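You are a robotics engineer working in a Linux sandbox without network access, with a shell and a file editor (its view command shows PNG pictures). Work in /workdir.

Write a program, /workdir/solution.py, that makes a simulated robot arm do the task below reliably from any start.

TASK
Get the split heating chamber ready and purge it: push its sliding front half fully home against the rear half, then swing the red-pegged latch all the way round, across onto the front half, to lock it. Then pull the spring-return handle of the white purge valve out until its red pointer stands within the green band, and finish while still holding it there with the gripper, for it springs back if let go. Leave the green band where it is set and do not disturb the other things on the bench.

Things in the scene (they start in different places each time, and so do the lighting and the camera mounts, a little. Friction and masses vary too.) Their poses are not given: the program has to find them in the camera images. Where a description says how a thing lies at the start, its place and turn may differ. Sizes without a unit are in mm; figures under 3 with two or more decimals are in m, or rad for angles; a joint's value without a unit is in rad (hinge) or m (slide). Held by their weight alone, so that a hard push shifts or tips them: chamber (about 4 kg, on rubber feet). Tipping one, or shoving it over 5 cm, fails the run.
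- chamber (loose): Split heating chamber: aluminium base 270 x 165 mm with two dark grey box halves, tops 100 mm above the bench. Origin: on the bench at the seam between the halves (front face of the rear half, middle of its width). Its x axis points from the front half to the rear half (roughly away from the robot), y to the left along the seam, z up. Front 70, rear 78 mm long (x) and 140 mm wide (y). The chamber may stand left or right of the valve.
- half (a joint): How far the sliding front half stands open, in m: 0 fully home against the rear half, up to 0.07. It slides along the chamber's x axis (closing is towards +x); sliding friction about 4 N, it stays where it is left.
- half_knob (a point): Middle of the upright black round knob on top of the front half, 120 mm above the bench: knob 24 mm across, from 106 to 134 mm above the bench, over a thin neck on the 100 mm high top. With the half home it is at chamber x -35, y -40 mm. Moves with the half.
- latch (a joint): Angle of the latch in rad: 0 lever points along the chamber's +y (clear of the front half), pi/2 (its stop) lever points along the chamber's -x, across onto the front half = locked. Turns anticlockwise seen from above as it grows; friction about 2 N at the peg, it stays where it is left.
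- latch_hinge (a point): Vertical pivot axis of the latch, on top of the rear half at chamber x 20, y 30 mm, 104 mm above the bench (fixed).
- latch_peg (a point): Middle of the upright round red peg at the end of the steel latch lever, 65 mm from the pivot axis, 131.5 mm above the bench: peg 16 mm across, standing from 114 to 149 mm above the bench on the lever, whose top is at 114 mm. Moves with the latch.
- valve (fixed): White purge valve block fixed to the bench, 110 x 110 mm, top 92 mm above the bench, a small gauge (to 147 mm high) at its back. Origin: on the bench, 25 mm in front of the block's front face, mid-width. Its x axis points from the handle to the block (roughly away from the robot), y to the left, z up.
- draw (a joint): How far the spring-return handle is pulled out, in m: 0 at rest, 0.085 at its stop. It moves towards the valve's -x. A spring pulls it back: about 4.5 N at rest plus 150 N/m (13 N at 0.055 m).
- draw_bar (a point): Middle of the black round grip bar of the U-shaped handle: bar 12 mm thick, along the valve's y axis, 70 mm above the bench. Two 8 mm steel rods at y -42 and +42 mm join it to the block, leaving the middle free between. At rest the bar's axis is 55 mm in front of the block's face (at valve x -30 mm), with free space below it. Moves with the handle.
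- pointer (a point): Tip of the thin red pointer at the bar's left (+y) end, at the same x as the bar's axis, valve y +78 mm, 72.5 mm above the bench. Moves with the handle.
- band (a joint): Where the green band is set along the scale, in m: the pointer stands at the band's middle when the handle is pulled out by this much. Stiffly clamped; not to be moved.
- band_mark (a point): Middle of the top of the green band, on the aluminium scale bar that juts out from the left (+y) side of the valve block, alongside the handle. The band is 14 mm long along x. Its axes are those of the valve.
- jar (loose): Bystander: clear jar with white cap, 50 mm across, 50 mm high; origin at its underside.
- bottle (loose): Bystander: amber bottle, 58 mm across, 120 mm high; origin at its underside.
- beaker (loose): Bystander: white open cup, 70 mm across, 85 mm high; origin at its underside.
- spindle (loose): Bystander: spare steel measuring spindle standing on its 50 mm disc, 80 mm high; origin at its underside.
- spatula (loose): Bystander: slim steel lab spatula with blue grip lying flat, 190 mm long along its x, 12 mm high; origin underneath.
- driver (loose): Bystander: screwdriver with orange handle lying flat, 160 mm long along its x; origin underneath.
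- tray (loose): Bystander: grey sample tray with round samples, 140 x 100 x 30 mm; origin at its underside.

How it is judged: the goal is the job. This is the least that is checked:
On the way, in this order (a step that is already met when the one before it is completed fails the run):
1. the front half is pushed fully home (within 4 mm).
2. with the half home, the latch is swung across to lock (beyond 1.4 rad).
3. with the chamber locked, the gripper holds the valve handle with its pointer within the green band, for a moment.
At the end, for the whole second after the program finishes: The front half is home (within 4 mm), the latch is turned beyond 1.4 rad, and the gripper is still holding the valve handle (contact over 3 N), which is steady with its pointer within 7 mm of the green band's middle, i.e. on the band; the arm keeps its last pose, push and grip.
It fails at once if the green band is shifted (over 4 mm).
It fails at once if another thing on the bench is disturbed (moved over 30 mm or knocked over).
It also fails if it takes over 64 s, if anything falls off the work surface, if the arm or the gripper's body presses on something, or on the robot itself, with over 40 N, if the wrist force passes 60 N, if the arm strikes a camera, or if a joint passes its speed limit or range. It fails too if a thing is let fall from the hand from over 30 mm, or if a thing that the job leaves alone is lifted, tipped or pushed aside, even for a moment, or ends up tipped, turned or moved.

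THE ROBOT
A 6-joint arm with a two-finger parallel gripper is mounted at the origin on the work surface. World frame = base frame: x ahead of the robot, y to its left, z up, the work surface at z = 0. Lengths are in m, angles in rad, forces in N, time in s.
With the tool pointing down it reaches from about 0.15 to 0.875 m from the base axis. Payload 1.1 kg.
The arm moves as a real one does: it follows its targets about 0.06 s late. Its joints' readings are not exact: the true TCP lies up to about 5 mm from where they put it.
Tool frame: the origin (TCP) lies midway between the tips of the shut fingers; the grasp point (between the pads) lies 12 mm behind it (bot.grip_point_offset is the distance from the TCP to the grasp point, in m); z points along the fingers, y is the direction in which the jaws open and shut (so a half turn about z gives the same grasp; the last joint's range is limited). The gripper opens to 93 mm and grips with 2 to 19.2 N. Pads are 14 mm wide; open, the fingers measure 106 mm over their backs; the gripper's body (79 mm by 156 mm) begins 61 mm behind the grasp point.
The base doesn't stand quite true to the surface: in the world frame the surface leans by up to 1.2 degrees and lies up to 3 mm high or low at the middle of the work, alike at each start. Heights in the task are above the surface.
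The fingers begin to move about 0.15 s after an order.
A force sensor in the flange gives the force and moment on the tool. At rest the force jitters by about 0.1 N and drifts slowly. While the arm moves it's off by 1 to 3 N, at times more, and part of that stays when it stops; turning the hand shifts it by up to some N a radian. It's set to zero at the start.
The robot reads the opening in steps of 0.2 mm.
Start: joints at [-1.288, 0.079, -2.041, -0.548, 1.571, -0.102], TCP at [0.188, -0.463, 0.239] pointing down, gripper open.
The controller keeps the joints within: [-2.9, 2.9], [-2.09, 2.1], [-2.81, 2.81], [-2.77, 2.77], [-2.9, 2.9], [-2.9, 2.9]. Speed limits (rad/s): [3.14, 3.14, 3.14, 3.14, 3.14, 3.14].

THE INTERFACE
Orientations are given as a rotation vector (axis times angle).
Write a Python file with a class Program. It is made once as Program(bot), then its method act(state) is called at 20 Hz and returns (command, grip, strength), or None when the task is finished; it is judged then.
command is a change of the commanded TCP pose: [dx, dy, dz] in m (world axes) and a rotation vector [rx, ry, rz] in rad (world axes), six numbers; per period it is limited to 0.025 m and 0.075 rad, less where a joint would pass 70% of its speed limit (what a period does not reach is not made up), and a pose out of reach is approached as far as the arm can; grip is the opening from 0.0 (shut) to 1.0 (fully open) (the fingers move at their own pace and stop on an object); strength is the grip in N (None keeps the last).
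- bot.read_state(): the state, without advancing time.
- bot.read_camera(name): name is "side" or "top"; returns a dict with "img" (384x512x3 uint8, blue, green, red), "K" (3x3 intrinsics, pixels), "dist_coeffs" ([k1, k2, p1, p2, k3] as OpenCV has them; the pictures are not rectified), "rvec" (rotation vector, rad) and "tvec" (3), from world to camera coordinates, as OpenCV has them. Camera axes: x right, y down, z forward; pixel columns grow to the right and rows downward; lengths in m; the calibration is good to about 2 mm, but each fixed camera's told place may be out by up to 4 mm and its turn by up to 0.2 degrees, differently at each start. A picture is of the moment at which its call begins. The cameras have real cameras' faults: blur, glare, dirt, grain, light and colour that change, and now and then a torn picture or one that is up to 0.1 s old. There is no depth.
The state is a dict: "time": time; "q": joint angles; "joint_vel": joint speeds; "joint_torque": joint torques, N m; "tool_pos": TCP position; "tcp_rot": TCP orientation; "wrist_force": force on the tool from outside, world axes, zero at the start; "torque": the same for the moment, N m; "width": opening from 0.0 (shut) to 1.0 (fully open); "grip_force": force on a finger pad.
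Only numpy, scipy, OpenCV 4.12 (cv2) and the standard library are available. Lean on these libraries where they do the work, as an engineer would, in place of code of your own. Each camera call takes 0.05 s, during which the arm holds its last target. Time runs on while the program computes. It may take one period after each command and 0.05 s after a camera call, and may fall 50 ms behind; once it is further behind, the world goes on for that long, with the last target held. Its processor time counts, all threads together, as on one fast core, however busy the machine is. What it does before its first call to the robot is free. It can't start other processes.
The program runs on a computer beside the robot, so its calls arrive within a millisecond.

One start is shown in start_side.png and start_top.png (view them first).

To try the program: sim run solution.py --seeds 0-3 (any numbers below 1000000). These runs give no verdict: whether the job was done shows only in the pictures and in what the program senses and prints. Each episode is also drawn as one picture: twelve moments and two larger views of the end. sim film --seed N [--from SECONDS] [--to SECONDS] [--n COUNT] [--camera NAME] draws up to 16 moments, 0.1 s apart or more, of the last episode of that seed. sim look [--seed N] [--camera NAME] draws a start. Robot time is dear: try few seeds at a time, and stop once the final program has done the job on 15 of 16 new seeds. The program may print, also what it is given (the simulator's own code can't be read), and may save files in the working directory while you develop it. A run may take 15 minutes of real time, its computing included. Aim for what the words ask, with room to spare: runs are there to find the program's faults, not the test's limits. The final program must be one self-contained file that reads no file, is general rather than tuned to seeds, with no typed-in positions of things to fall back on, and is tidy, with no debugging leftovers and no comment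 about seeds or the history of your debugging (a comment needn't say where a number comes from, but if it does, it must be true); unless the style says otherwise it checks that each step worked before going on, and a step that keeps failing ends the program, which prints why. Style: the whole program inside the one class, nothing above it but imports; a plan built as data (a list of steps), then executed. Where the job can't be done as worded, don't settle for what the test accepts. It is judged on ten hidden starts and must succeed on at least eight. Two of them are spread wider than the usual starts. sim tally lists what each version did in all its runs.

View /workdir/start_side.png

View /workdir/start_top.png

```bash
cd /workdir; ls -la; sim --help; sim run --help; sim look --help; sim film --help; nproc; python3 -c "import cv2,scipy,numpy;print(cv2.__version__,scipy.__version__,numpy.__version__)"
```

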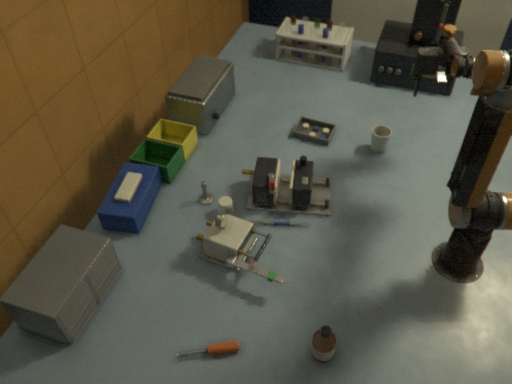

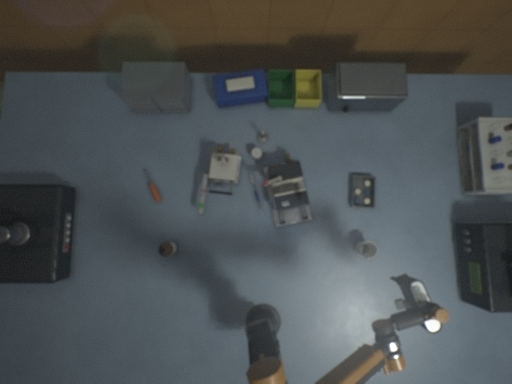

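```text
total 496
drwxr-xr-x  3 agent agent   4096 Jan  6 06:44 .
drwxr-xr-x 23 root  root    4096 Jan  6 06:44 ..
drwxr-xr-x  2 agent agent   4096 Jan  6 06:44 pics
-rw-r--r--  1 agent agent 259802 Jan  1  1970 start_side.png
-rw-r--r--  1 agent agent 229416 Jan  1  1970 start_top.png
usage: sim [-h] {run,look,film,tally} ...

positional arguments:
  {run,look,film,tally}

options:
  -h, --help            show this help message and exit
usage: sim run [-h] [--seeds SEEDS] [--film] program

positional arguments:
  program

options:
  -h, --help     show this help message and exit
  --seeds SEEDS
  --film
usage: sim look [-h] [--seed SEED] [--camera CAMERA]

options:
  -h, --help       show this help message and exit
  --seed SEED
  --camera CAMERA
usage: sim film [-h] [--seed SEED] [--from START] [--to STOP] [--n N]
                [--camera CAMERA]

options:
  -h, --help       show this help message and exit
  --seed SEED
  --from START
  --to STOP
  --n N
  --camera CAMERA
4
4.12.0 1.16.1 2.3.5
```

```bash
cd /workdir; mkdir -p data; cat > cap.py <<'E'
import numpy as np, pickle, time, glob
class Program:
    def __init__(s,bot):
        s.bot=bot
        d={'side':[],'top':[]}
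        for i in range(6):
            for n in d: d[n].append(bot.read_camera(n))
        st=bot.read_state()
        print(st, bot.grip_point_offset,[a for a in dir(bot) if a[0]!='_'])
        for n in d: print(n,{k:v for k,v in d[n][0].items() if k!='img'})
        k=len(glob.glob('/workdir/data/cap*.pkl'))
        pickle.dump(d,open('/workdir/data/cap%d.pkl'%k,'wb'))
    def act(s,st): return None
E
sim run cap.py --seeds 0-0; ls data pics; sim look --seed 1; sim tally
```

```text
seed 0: ran (1.9 s)
  peaks (forces smoothed over 0.04 s; joint_speed as a share of its limit): {'wrist_N': 0.02, 'joint_speed': 0.0}
  printed:
    {'time': 0.6, 'q': array([-1.28830921,  0.07865442, -2.04170421, -0.54762116,  1.57079441,
           -0.10230177]), 'joint_vel': array([ 0.00162924, -0.00219392,  0.0004407 , -0.00174957, -0.00075403,
            0.00454221]), 'joint_torque': array([ 1.33538100e-01, -1.24504660e+01,  8.54952232e+00, -1.67423754e+00,
           -2.11778049e-03,  3.83577877e-03]), 'tool_pos': array([ 0.18752031, -0.46281845,  0.23786838]), 'tcp_rot': array([-2.60418456e+00,  1.75499832e+00,  2.34230466e-03]), 'wrist_force': array([ 0.0152365 , -0.28006998,  0.07963026]), 'torque': array([-0.00156202, -0.0188537 , -0.01414118]), 'grip_force': 0.0, 'width': 0.9994630584192441} 0.0115 ['MotionError', 'grip_point_offset', 'read_camera', 'read_state']
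    side {'K': array([[484.05333333,   0.        , 268.94      ],
           [  0.        , 484.05333333, 202.91333333],
           [  0.        ,   0.        ,   1.        ]]), 'dist_coeffs': array([-0.0024,  0.    ,  0.    ,  0.    ,  0.    ]), 'rvec': array([ 0.42407074, -2.80047354,  1.10857755]), 'tvec': array([0.54169687, 0.18311471, 1.44579494])}
    top {'K': array([[277.58933333,   0.        , 257.548     ],
           [  0.        , 277.58933333, 188.236     ],
           [  0.        ,   0.        ,   1.        ]]), 'dist_coeffs': array([0., 0., 0., 0., 0.]), 'rvec': array([ 2.17680468, -2.14988092,  0.12035207]), 'tvec': array([0.00948567, 0.56822449, 1.19462179])}
1 run
data:
cap0.pkl

pics:
picture: /workdir/pics/look_1.png
version 1, cap.py: 1 runs, on seeds 0; peak wrist force 0 N, highest fall 0 mm, largest shift of a thing to be left alone 0 mm
The program as it stands hasn't run.
```

```bash
cd /workdir; cat > v.py <<'E'
import pickle,cv2,numpy as np
d=pickle.load(open('data/cap0.pkl','rb'))
out=[]
for n,(x0,y0,w,h) in {'side':(180,140,170,160),'top':(170,110,170,160)}.items():
    R=cv2.Rodrigues(d[n][0]['rvec'])[0]; print(n,-R.T@d[n][0]['tvec'])
    a=np.mean([c['img'] for c in d[n]],0).astype(np.uint8)
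    out.append(np.hstack([cv2.resize(im[y0:y0+h,x0:x0+w],None,fx=5,fy=5,interpolation=cv2.INTER_CUBIC) for im in (d[n][0]['img'],a)]))
cv2.imwrite('v.png',np.vstack(out))
E
python3 v.py; ls pics
```

View /workdir/v.png

View /workdir/pics/look_1.png

```text
side [0.27878478 0.97874817 1.17542357]
top [0.43102878 0.01469415 1.25063525]
look_1.png
```

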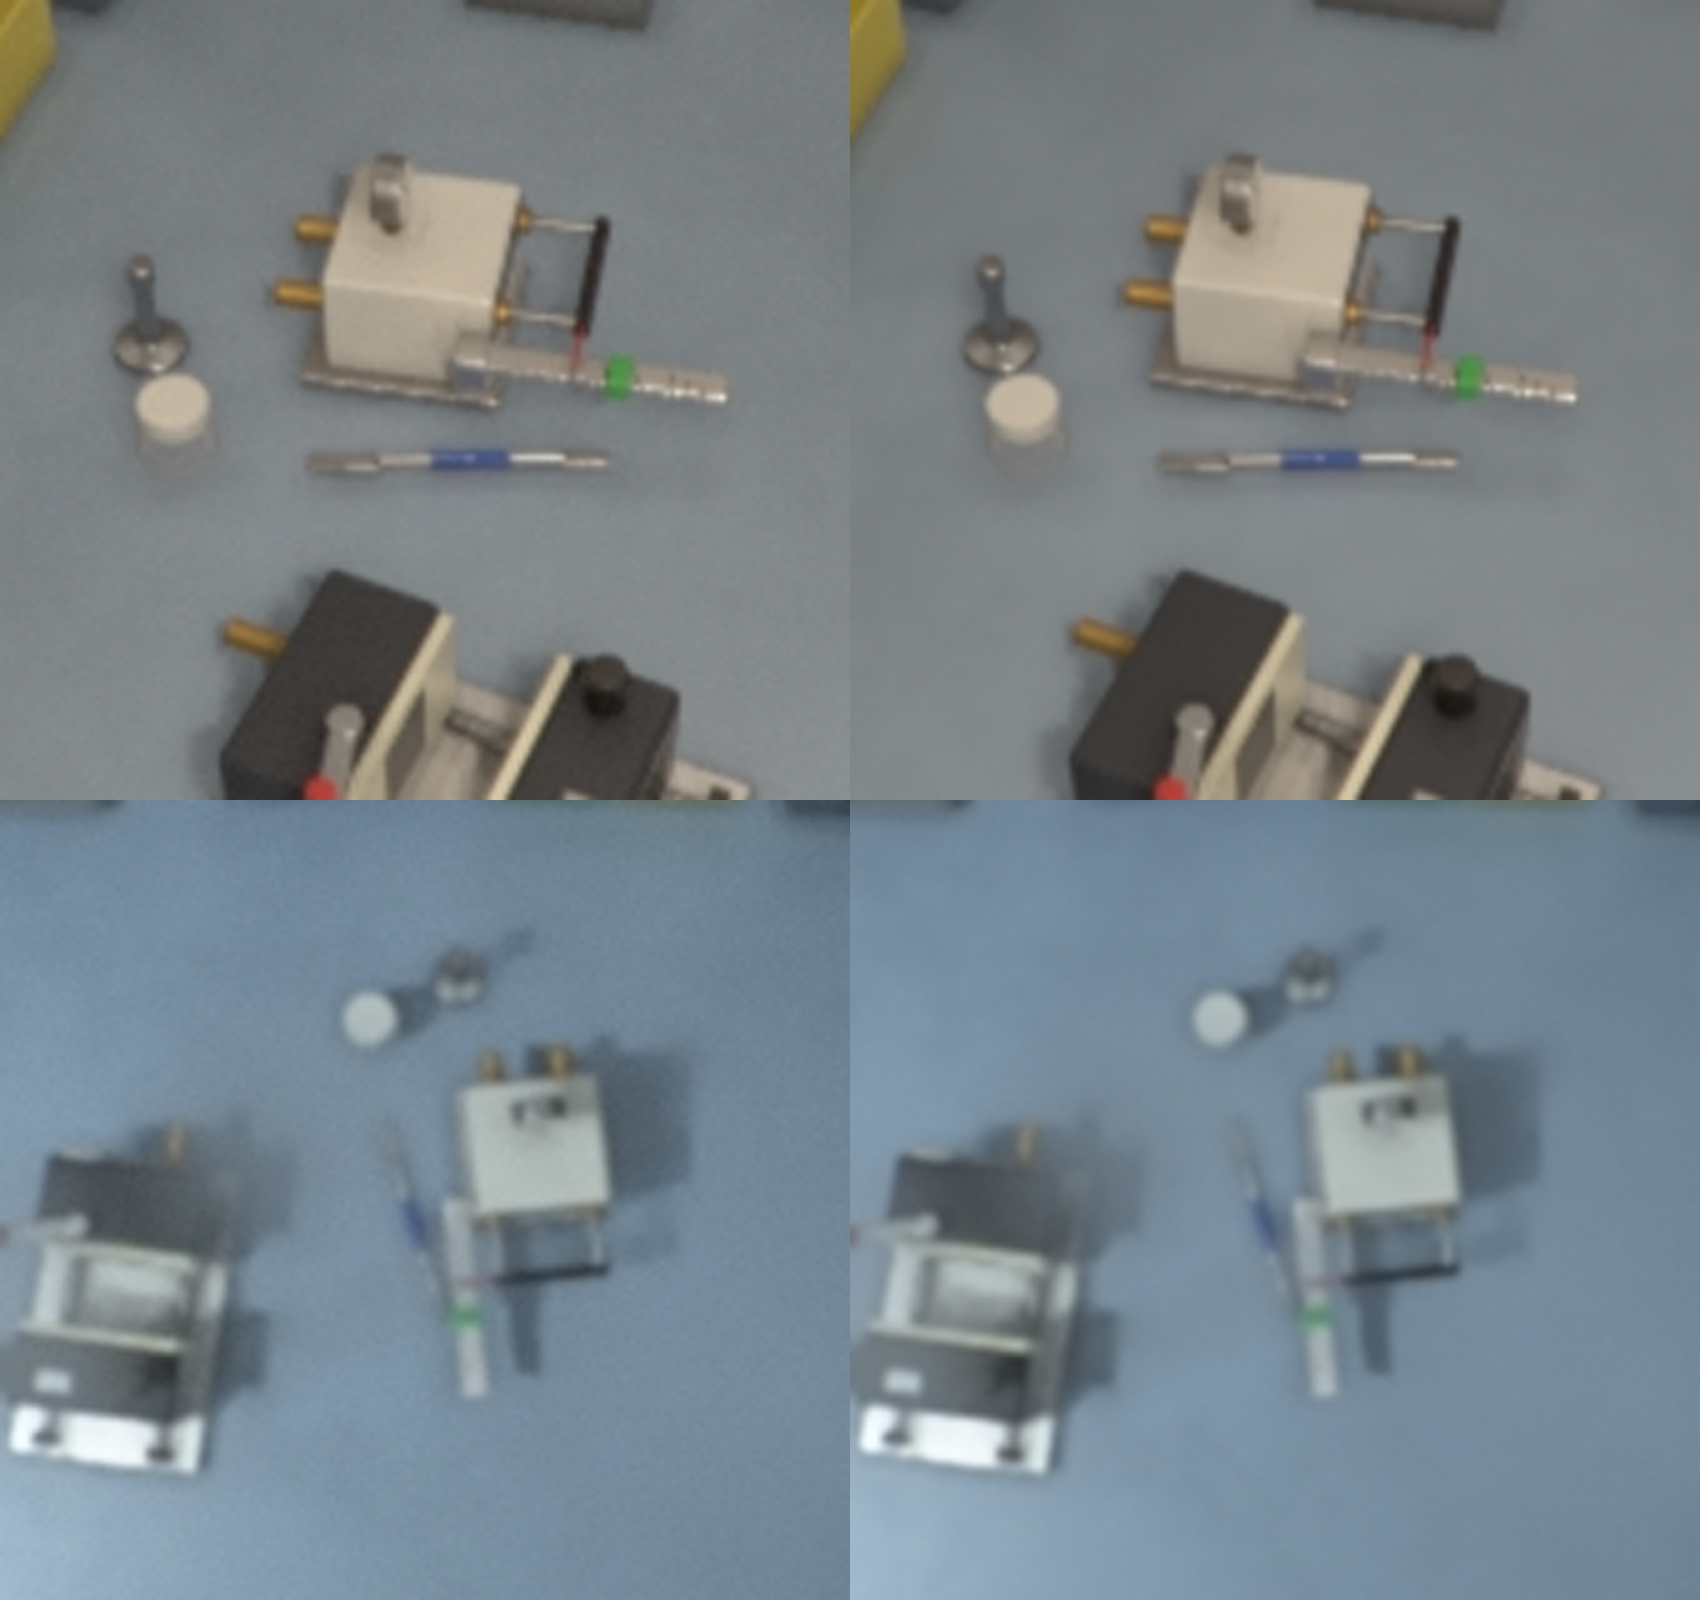

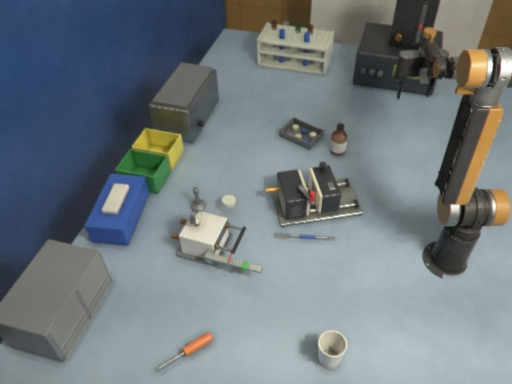

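```bash
cd /workdir; sed -i '/print(/d' cap.py; sed -i 's/range(6)/range(5)/' cap.py; sed -i "s/k=len.*/k=int(abs(d['top'][0]['tvec'][0])*1e7)+100/" cap.py; for s in $(seq 1 15); do sim run cap.py --seeds $s-$s >/dev/null; f=$(ls -t data/cap*.pkl | head -1); mv $f data/s$s.pkl; done; mv data/cap0.pkl data/s0.pkl; ls data
cat > v.py <<'E'
import pickle,cv2,numpy as np
for n,(x0,y0,w,h) in {'side':(130,100,270,250),'top':(130,90,270,190)}.items():
  out=[]
  for s in range(16):
    d=pickle.load(open(f'data/s{s}.pkl','rb'))
    R=cv2.Rodrigues(d[n][0]['rvec'])[0]; print(n,(-R.T@d[n][0]['tvec']).round(3),d[n][0]['K'][0],d[n][0]['dist_coeffs'][:2])
    a=np.median([c['img'] for c in d[n]],0).astype(np.uint8)
    out.append(cv2.resize(a[y0:y0+h,x0:x0+w],None,fx=1.8,fy=1.8,interpolation=cv2.INTER_CUBIC))
  cv2.imwrite(f'v_{n}.png',np.vstack([np.hstack(out[i:i+4]) for i in range(0,16,4)]))
E
python3 v.py
```

View /workdir/v_side.png

View /workdir/v_top.png

```text
s0.pkl
s1.pkl
s10.pkl
s11.pkl
s12.pkl
s13.pkl
s14.pkl
s15.pkl
s2.pkl
s3.pkl
s4.pkl
s5.pkl
s6.pkl
s7.pkl
s8.pkl
s9.pkl
side [0.279 0.979 1.175] [484.05333333   0.         268.94      ] [-0.0024  0.    ]
side [0.295 0.976 1.171] [484.05333333   0.         268.94      ] [-0.0024  0.    ]
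side [0.28  0.986 1.179] [484.05333333   0.         268.94      ] [-0.0024  0.    ]
side [0.296 0.987 1.167] [484.05333333   0.         268.94      ] [-0.0024  0.    ]
side [0.272 0.989 1.169] [484.05333333   0.         268.94      ] [-0.0024  0.    ]
side [0.286 0.976 1.188] [484.05333333   0.         268.94      ] [-0.0024  0.    ]
side [0.281 1.001 1.16 ] [484.05333333   0.         268.94      ] [-0.0024  0.    ]
side [0.272 0.972 1.168] [484.05333333   0.         268.94      ] [-0.0024  0.    ]
side [0.304 0.998 1.169] [484.05333333   0.         268.94      ] [-0.0024  0.    ]
side [0.271 0.999 1.174] [484.05333333   0.         268.94      ] [-0.0024  0.    ]
side [0.29  1.    1.167] [484.05333333   0.         268.94      ] [-0.0024  0.    ]
side [0.295 0.965 1.177] [484.05333333   0.         268.94      ] [-0.0024  0.    ]
side [0.297 0.998 1.188] [484.05333333   0.         268.94      ] [-0.0024  0.    ]
side [0.302 0.98  1.179] [484.05333333   0.         268.94      ] [-0.0024  0.    ]
side [0.273 0.97  1.184] [484.05333333   0.         268.94      ] [-0.0024  0.    ]
side [0.299 0.981 1.17 ] [484.05333333   0.         268.94      ] [-0.0024  0.    ]
top [0.431 0.015 1.251] [277.58933333   0.         257.548     ] [0. 0.]
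top [0.433 0.035 1.234] [277.58933333   0.         257.548     ] [0. 0.]
top [0.429 0.007 1.233] [277.58933333   0.         257.548     ] [0. 0.]
top [0.458 0.003 1.266] [277.58933333   0.         257.548     ] [0. 0.]
top [0.449 0.006 1.259] [277.58933333   0.         257.548     ] [0. 0.]
top [0.436 0.014 1.266] [277.58933333   0.         257.548     ] [0. 0.]
top [0.428 0.019 1.231] [277.58933333   0.         257.548     ] [0. 0.]
top [0.418 0.015 1.242] [277.58933333   0.         257.548     ] [0. 0.]
top [0.432 0.03  1.267] [277.58933333   0.         257.548     ] [0. 0.]
top [0.445 0.008 1.25 ] [277.58933333   0.         257.548     ] [0. 0.]
top [0.428 0.009 1.255] [277.58933333   0.         257.548     ] [0. 0.]
top [0.445 0.016 1.267] [277.58933333   0.         257.548     ] [0. 0.]
top [0.441 0.028 1.239] [277.58933333   0.         257.548     ] [0. 0.]
top [0.456 0.024 1.261] [277.58933333   0.         257.548     ] [0. 0.]
top [0.461 0.028 1.242] [277.58933333   0.         257.548     ] [0. 0.]
top [0.461 0.003 1.259] [277.58933333   0.         257.548     ] [0. 0.]
```

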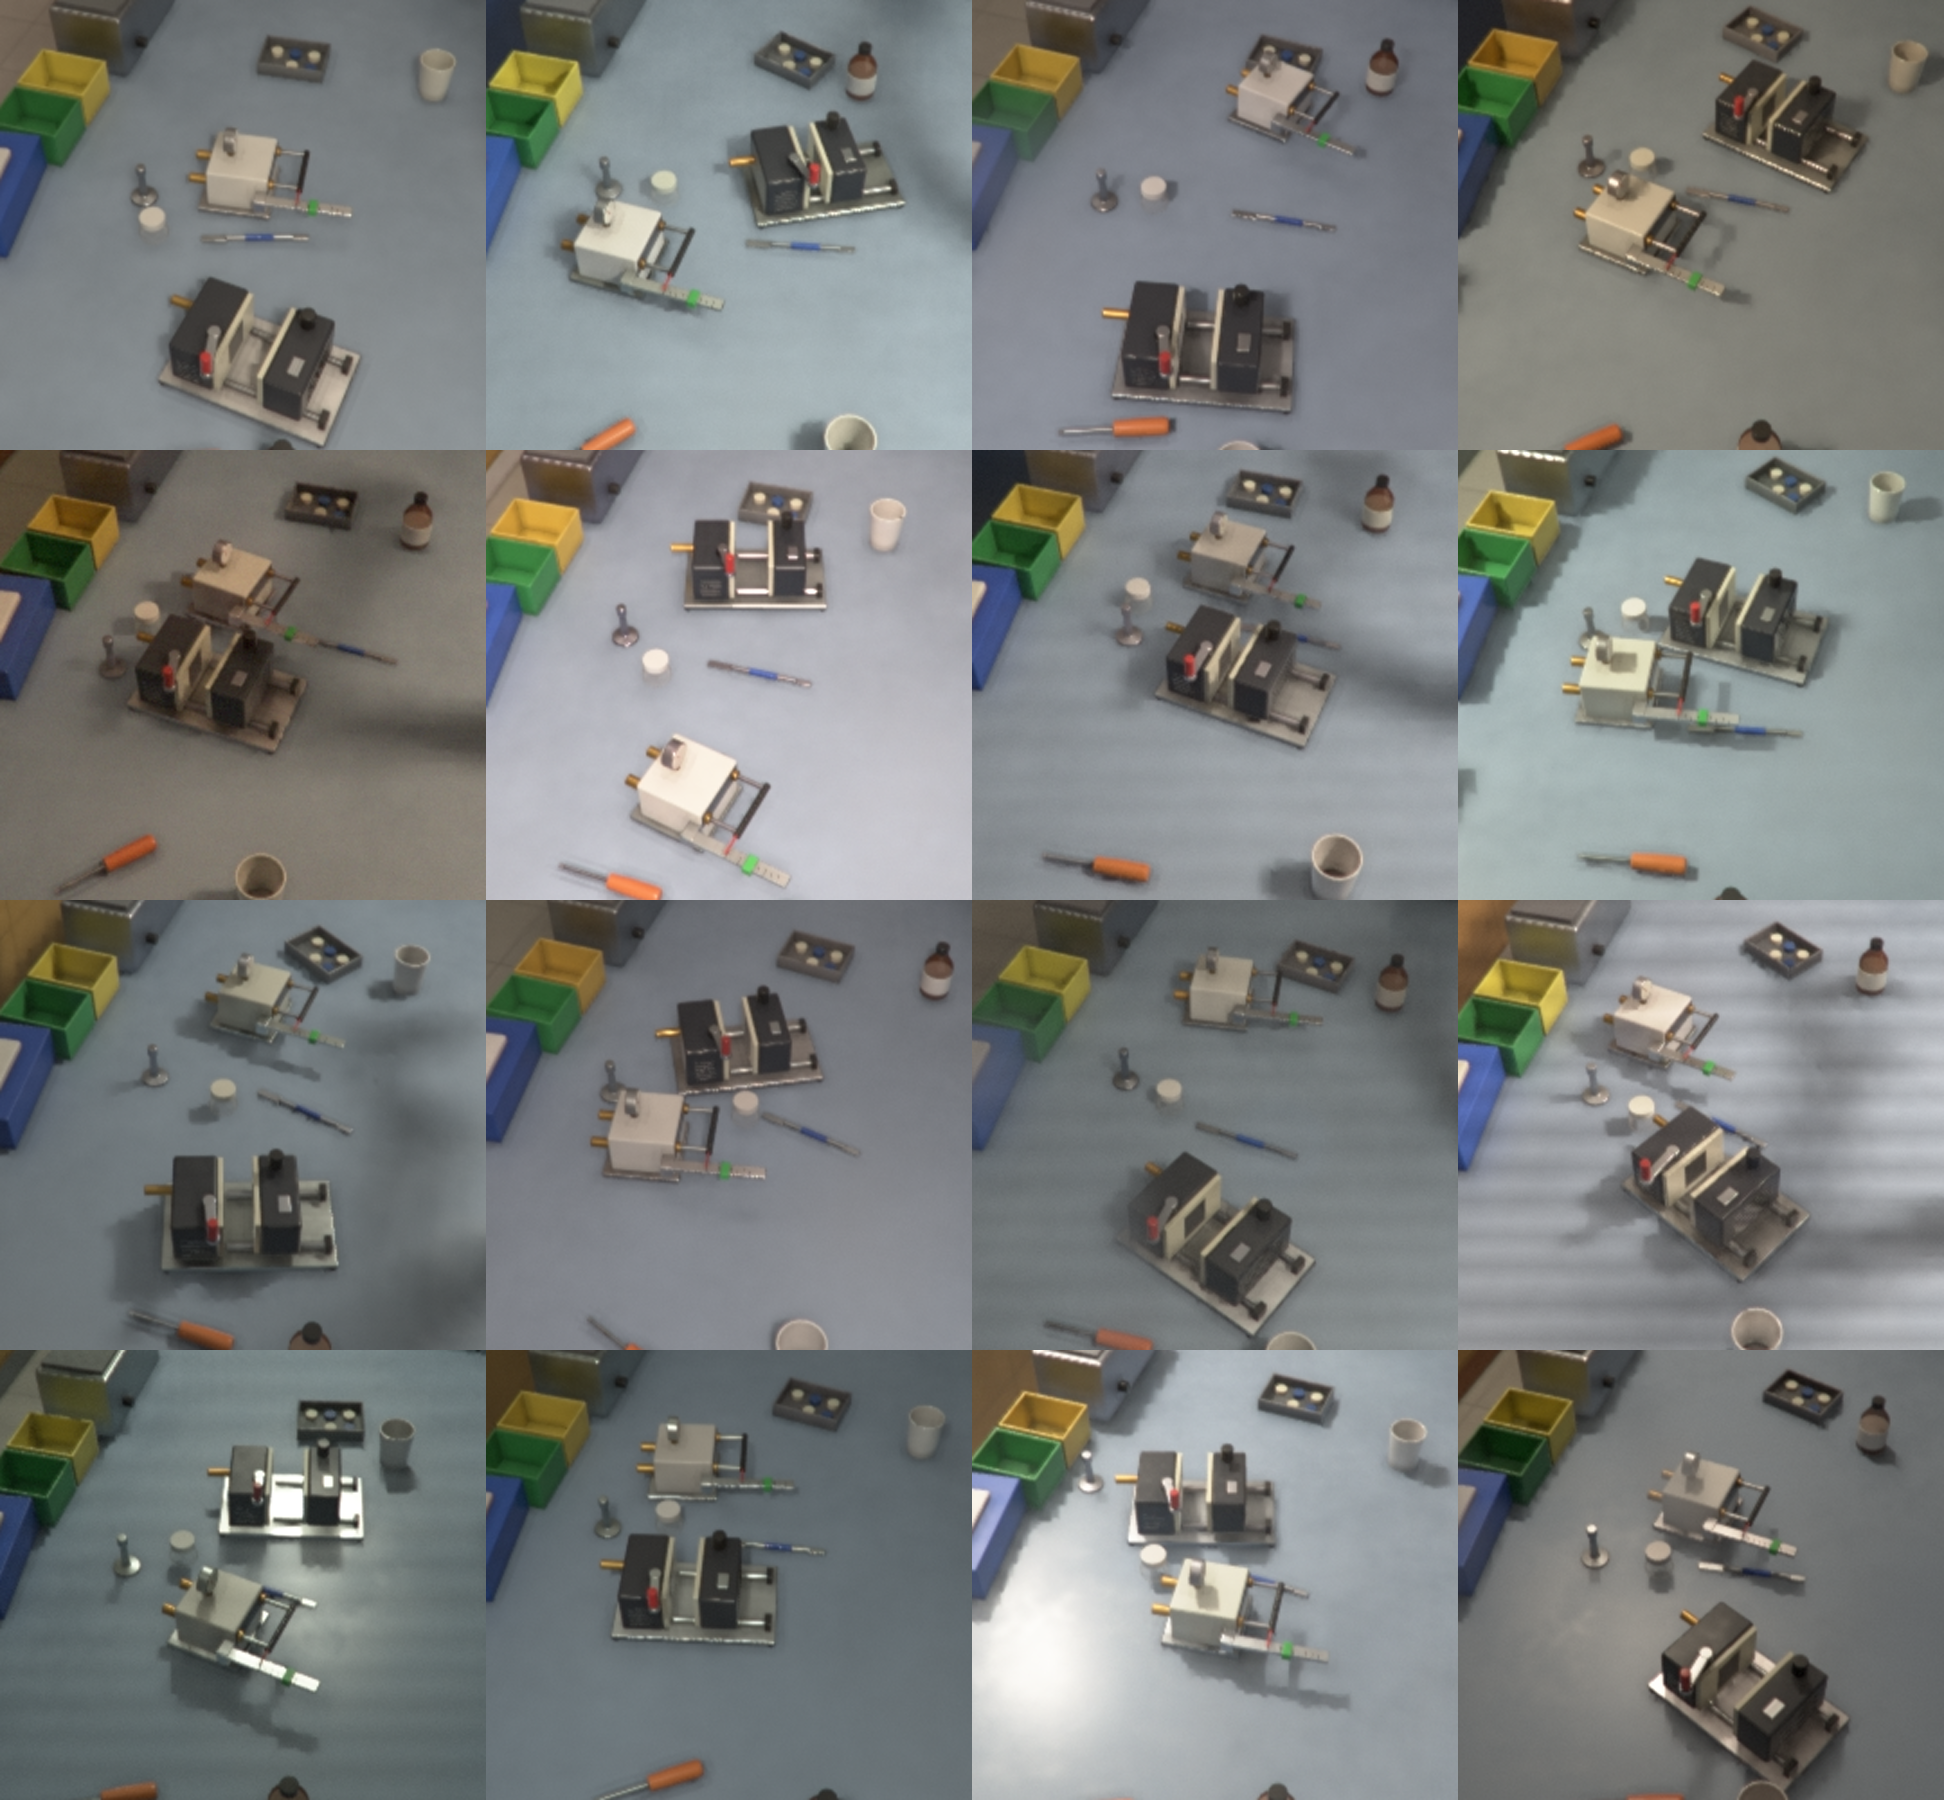

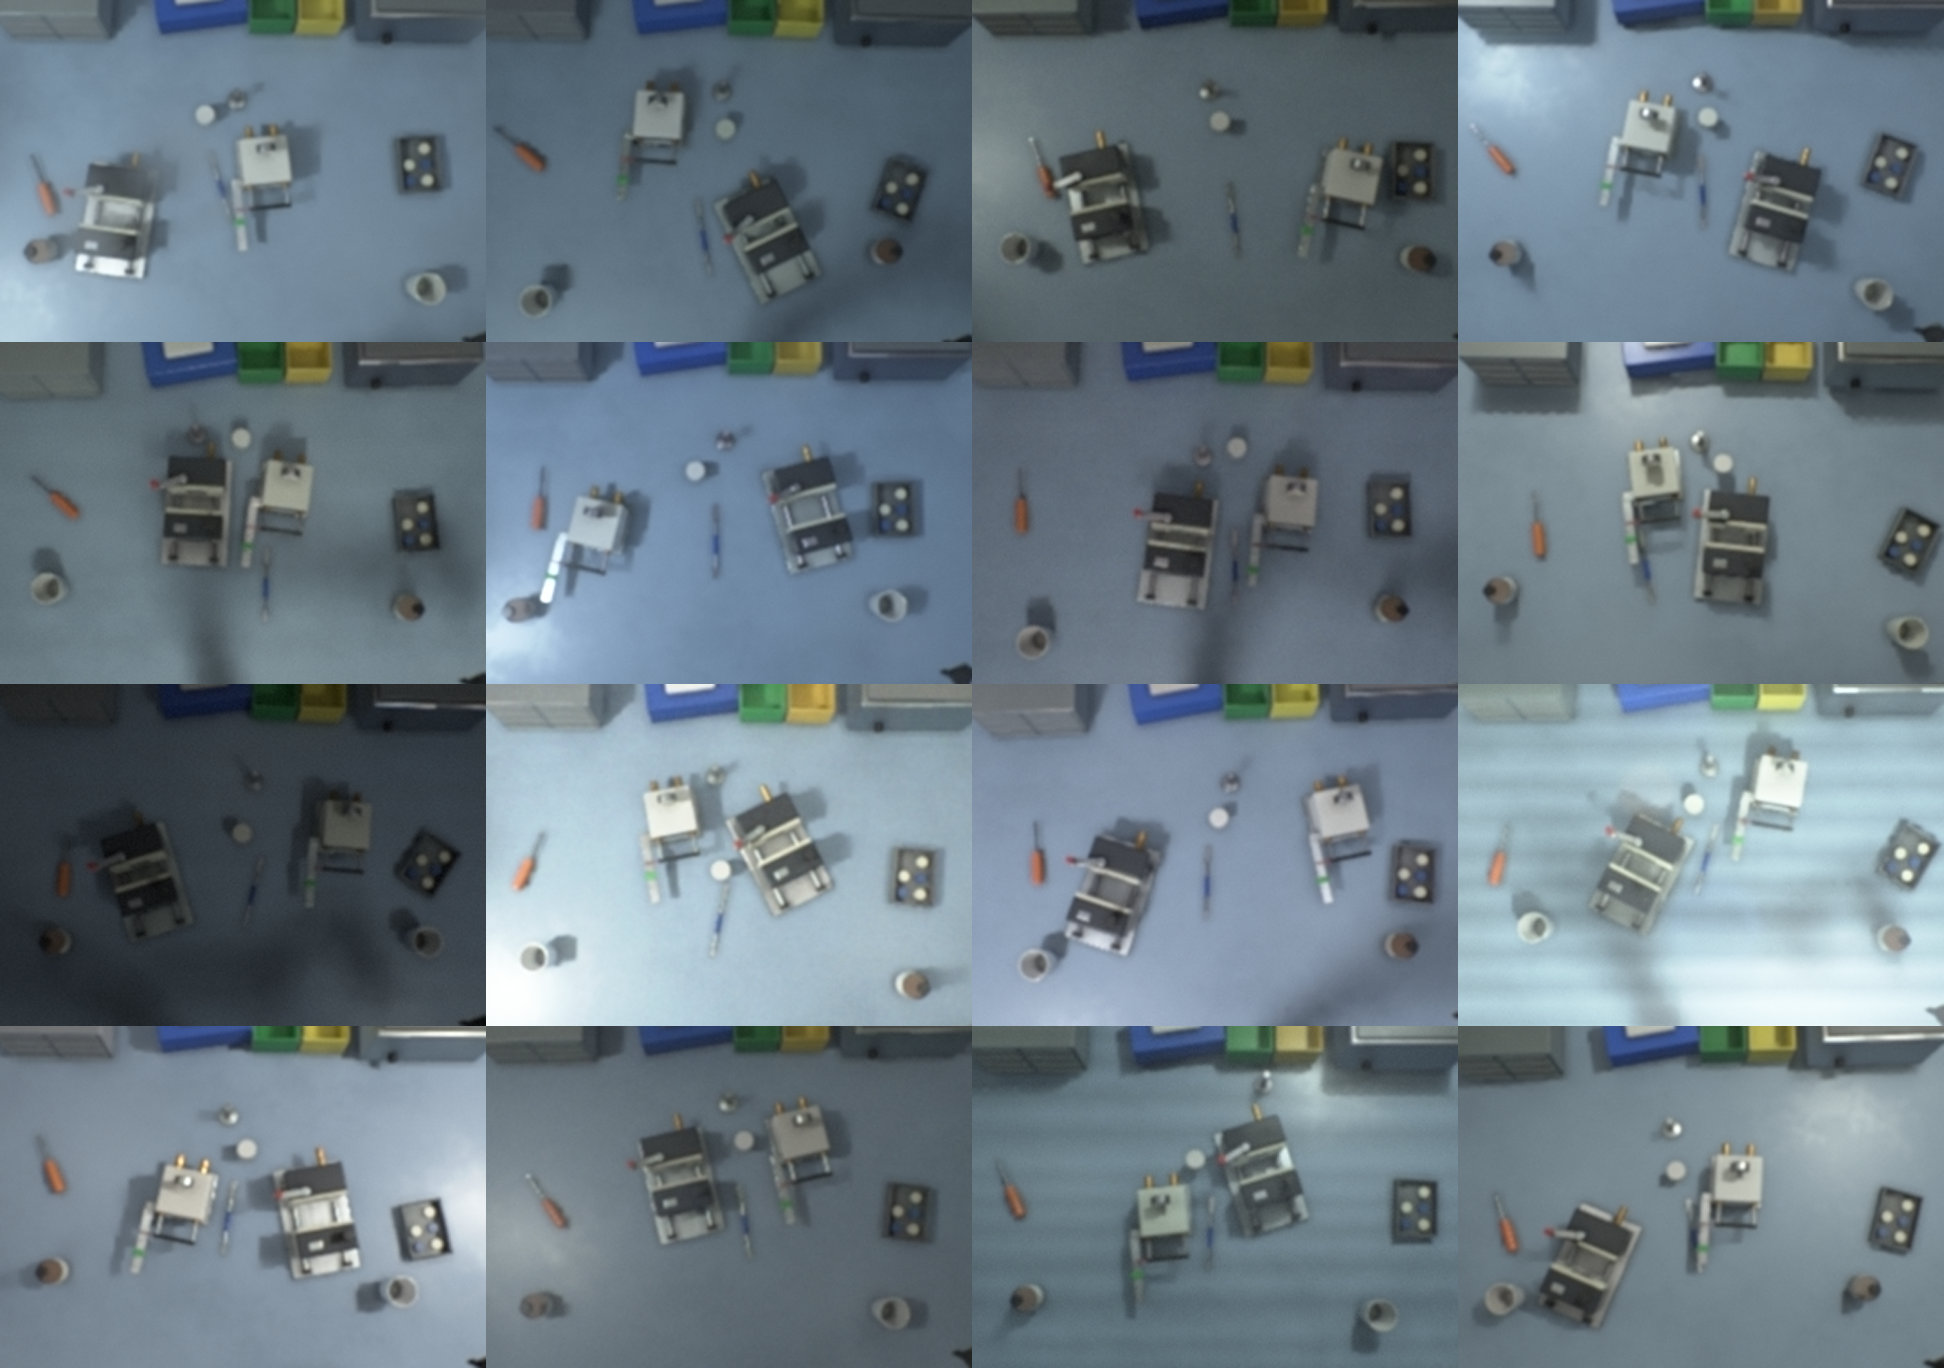

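```bash
cd /workdir; cat > v.py <<'E'
import pickle,cv2,numpy as np
out=[]
for s,x0,y0 in [(0,205,245),(2,190,240),(8,205,225),(11,210,200),(5,195,240),(7,180,180)]:
    d=pickle.load(open(f'data/s{s}.pkl','rb'))
    a=np.mean([c['img'] for c in d['side']],0)[y0:y0+110,x0:x0+130]
    a=((a/a.max())**.7*255).astype(np.uint8)
    out.append(cv2.resize(a,None,fx=6,fy=6,interpolation=cv2.INTER_LANCZOS4))
cv2.imwrite(f'v.png',np.vstack([np.hstack(out[i:i+2]) for i in range(0,6,2)]))
E
python3 v.py
```

View /workdir/v.png

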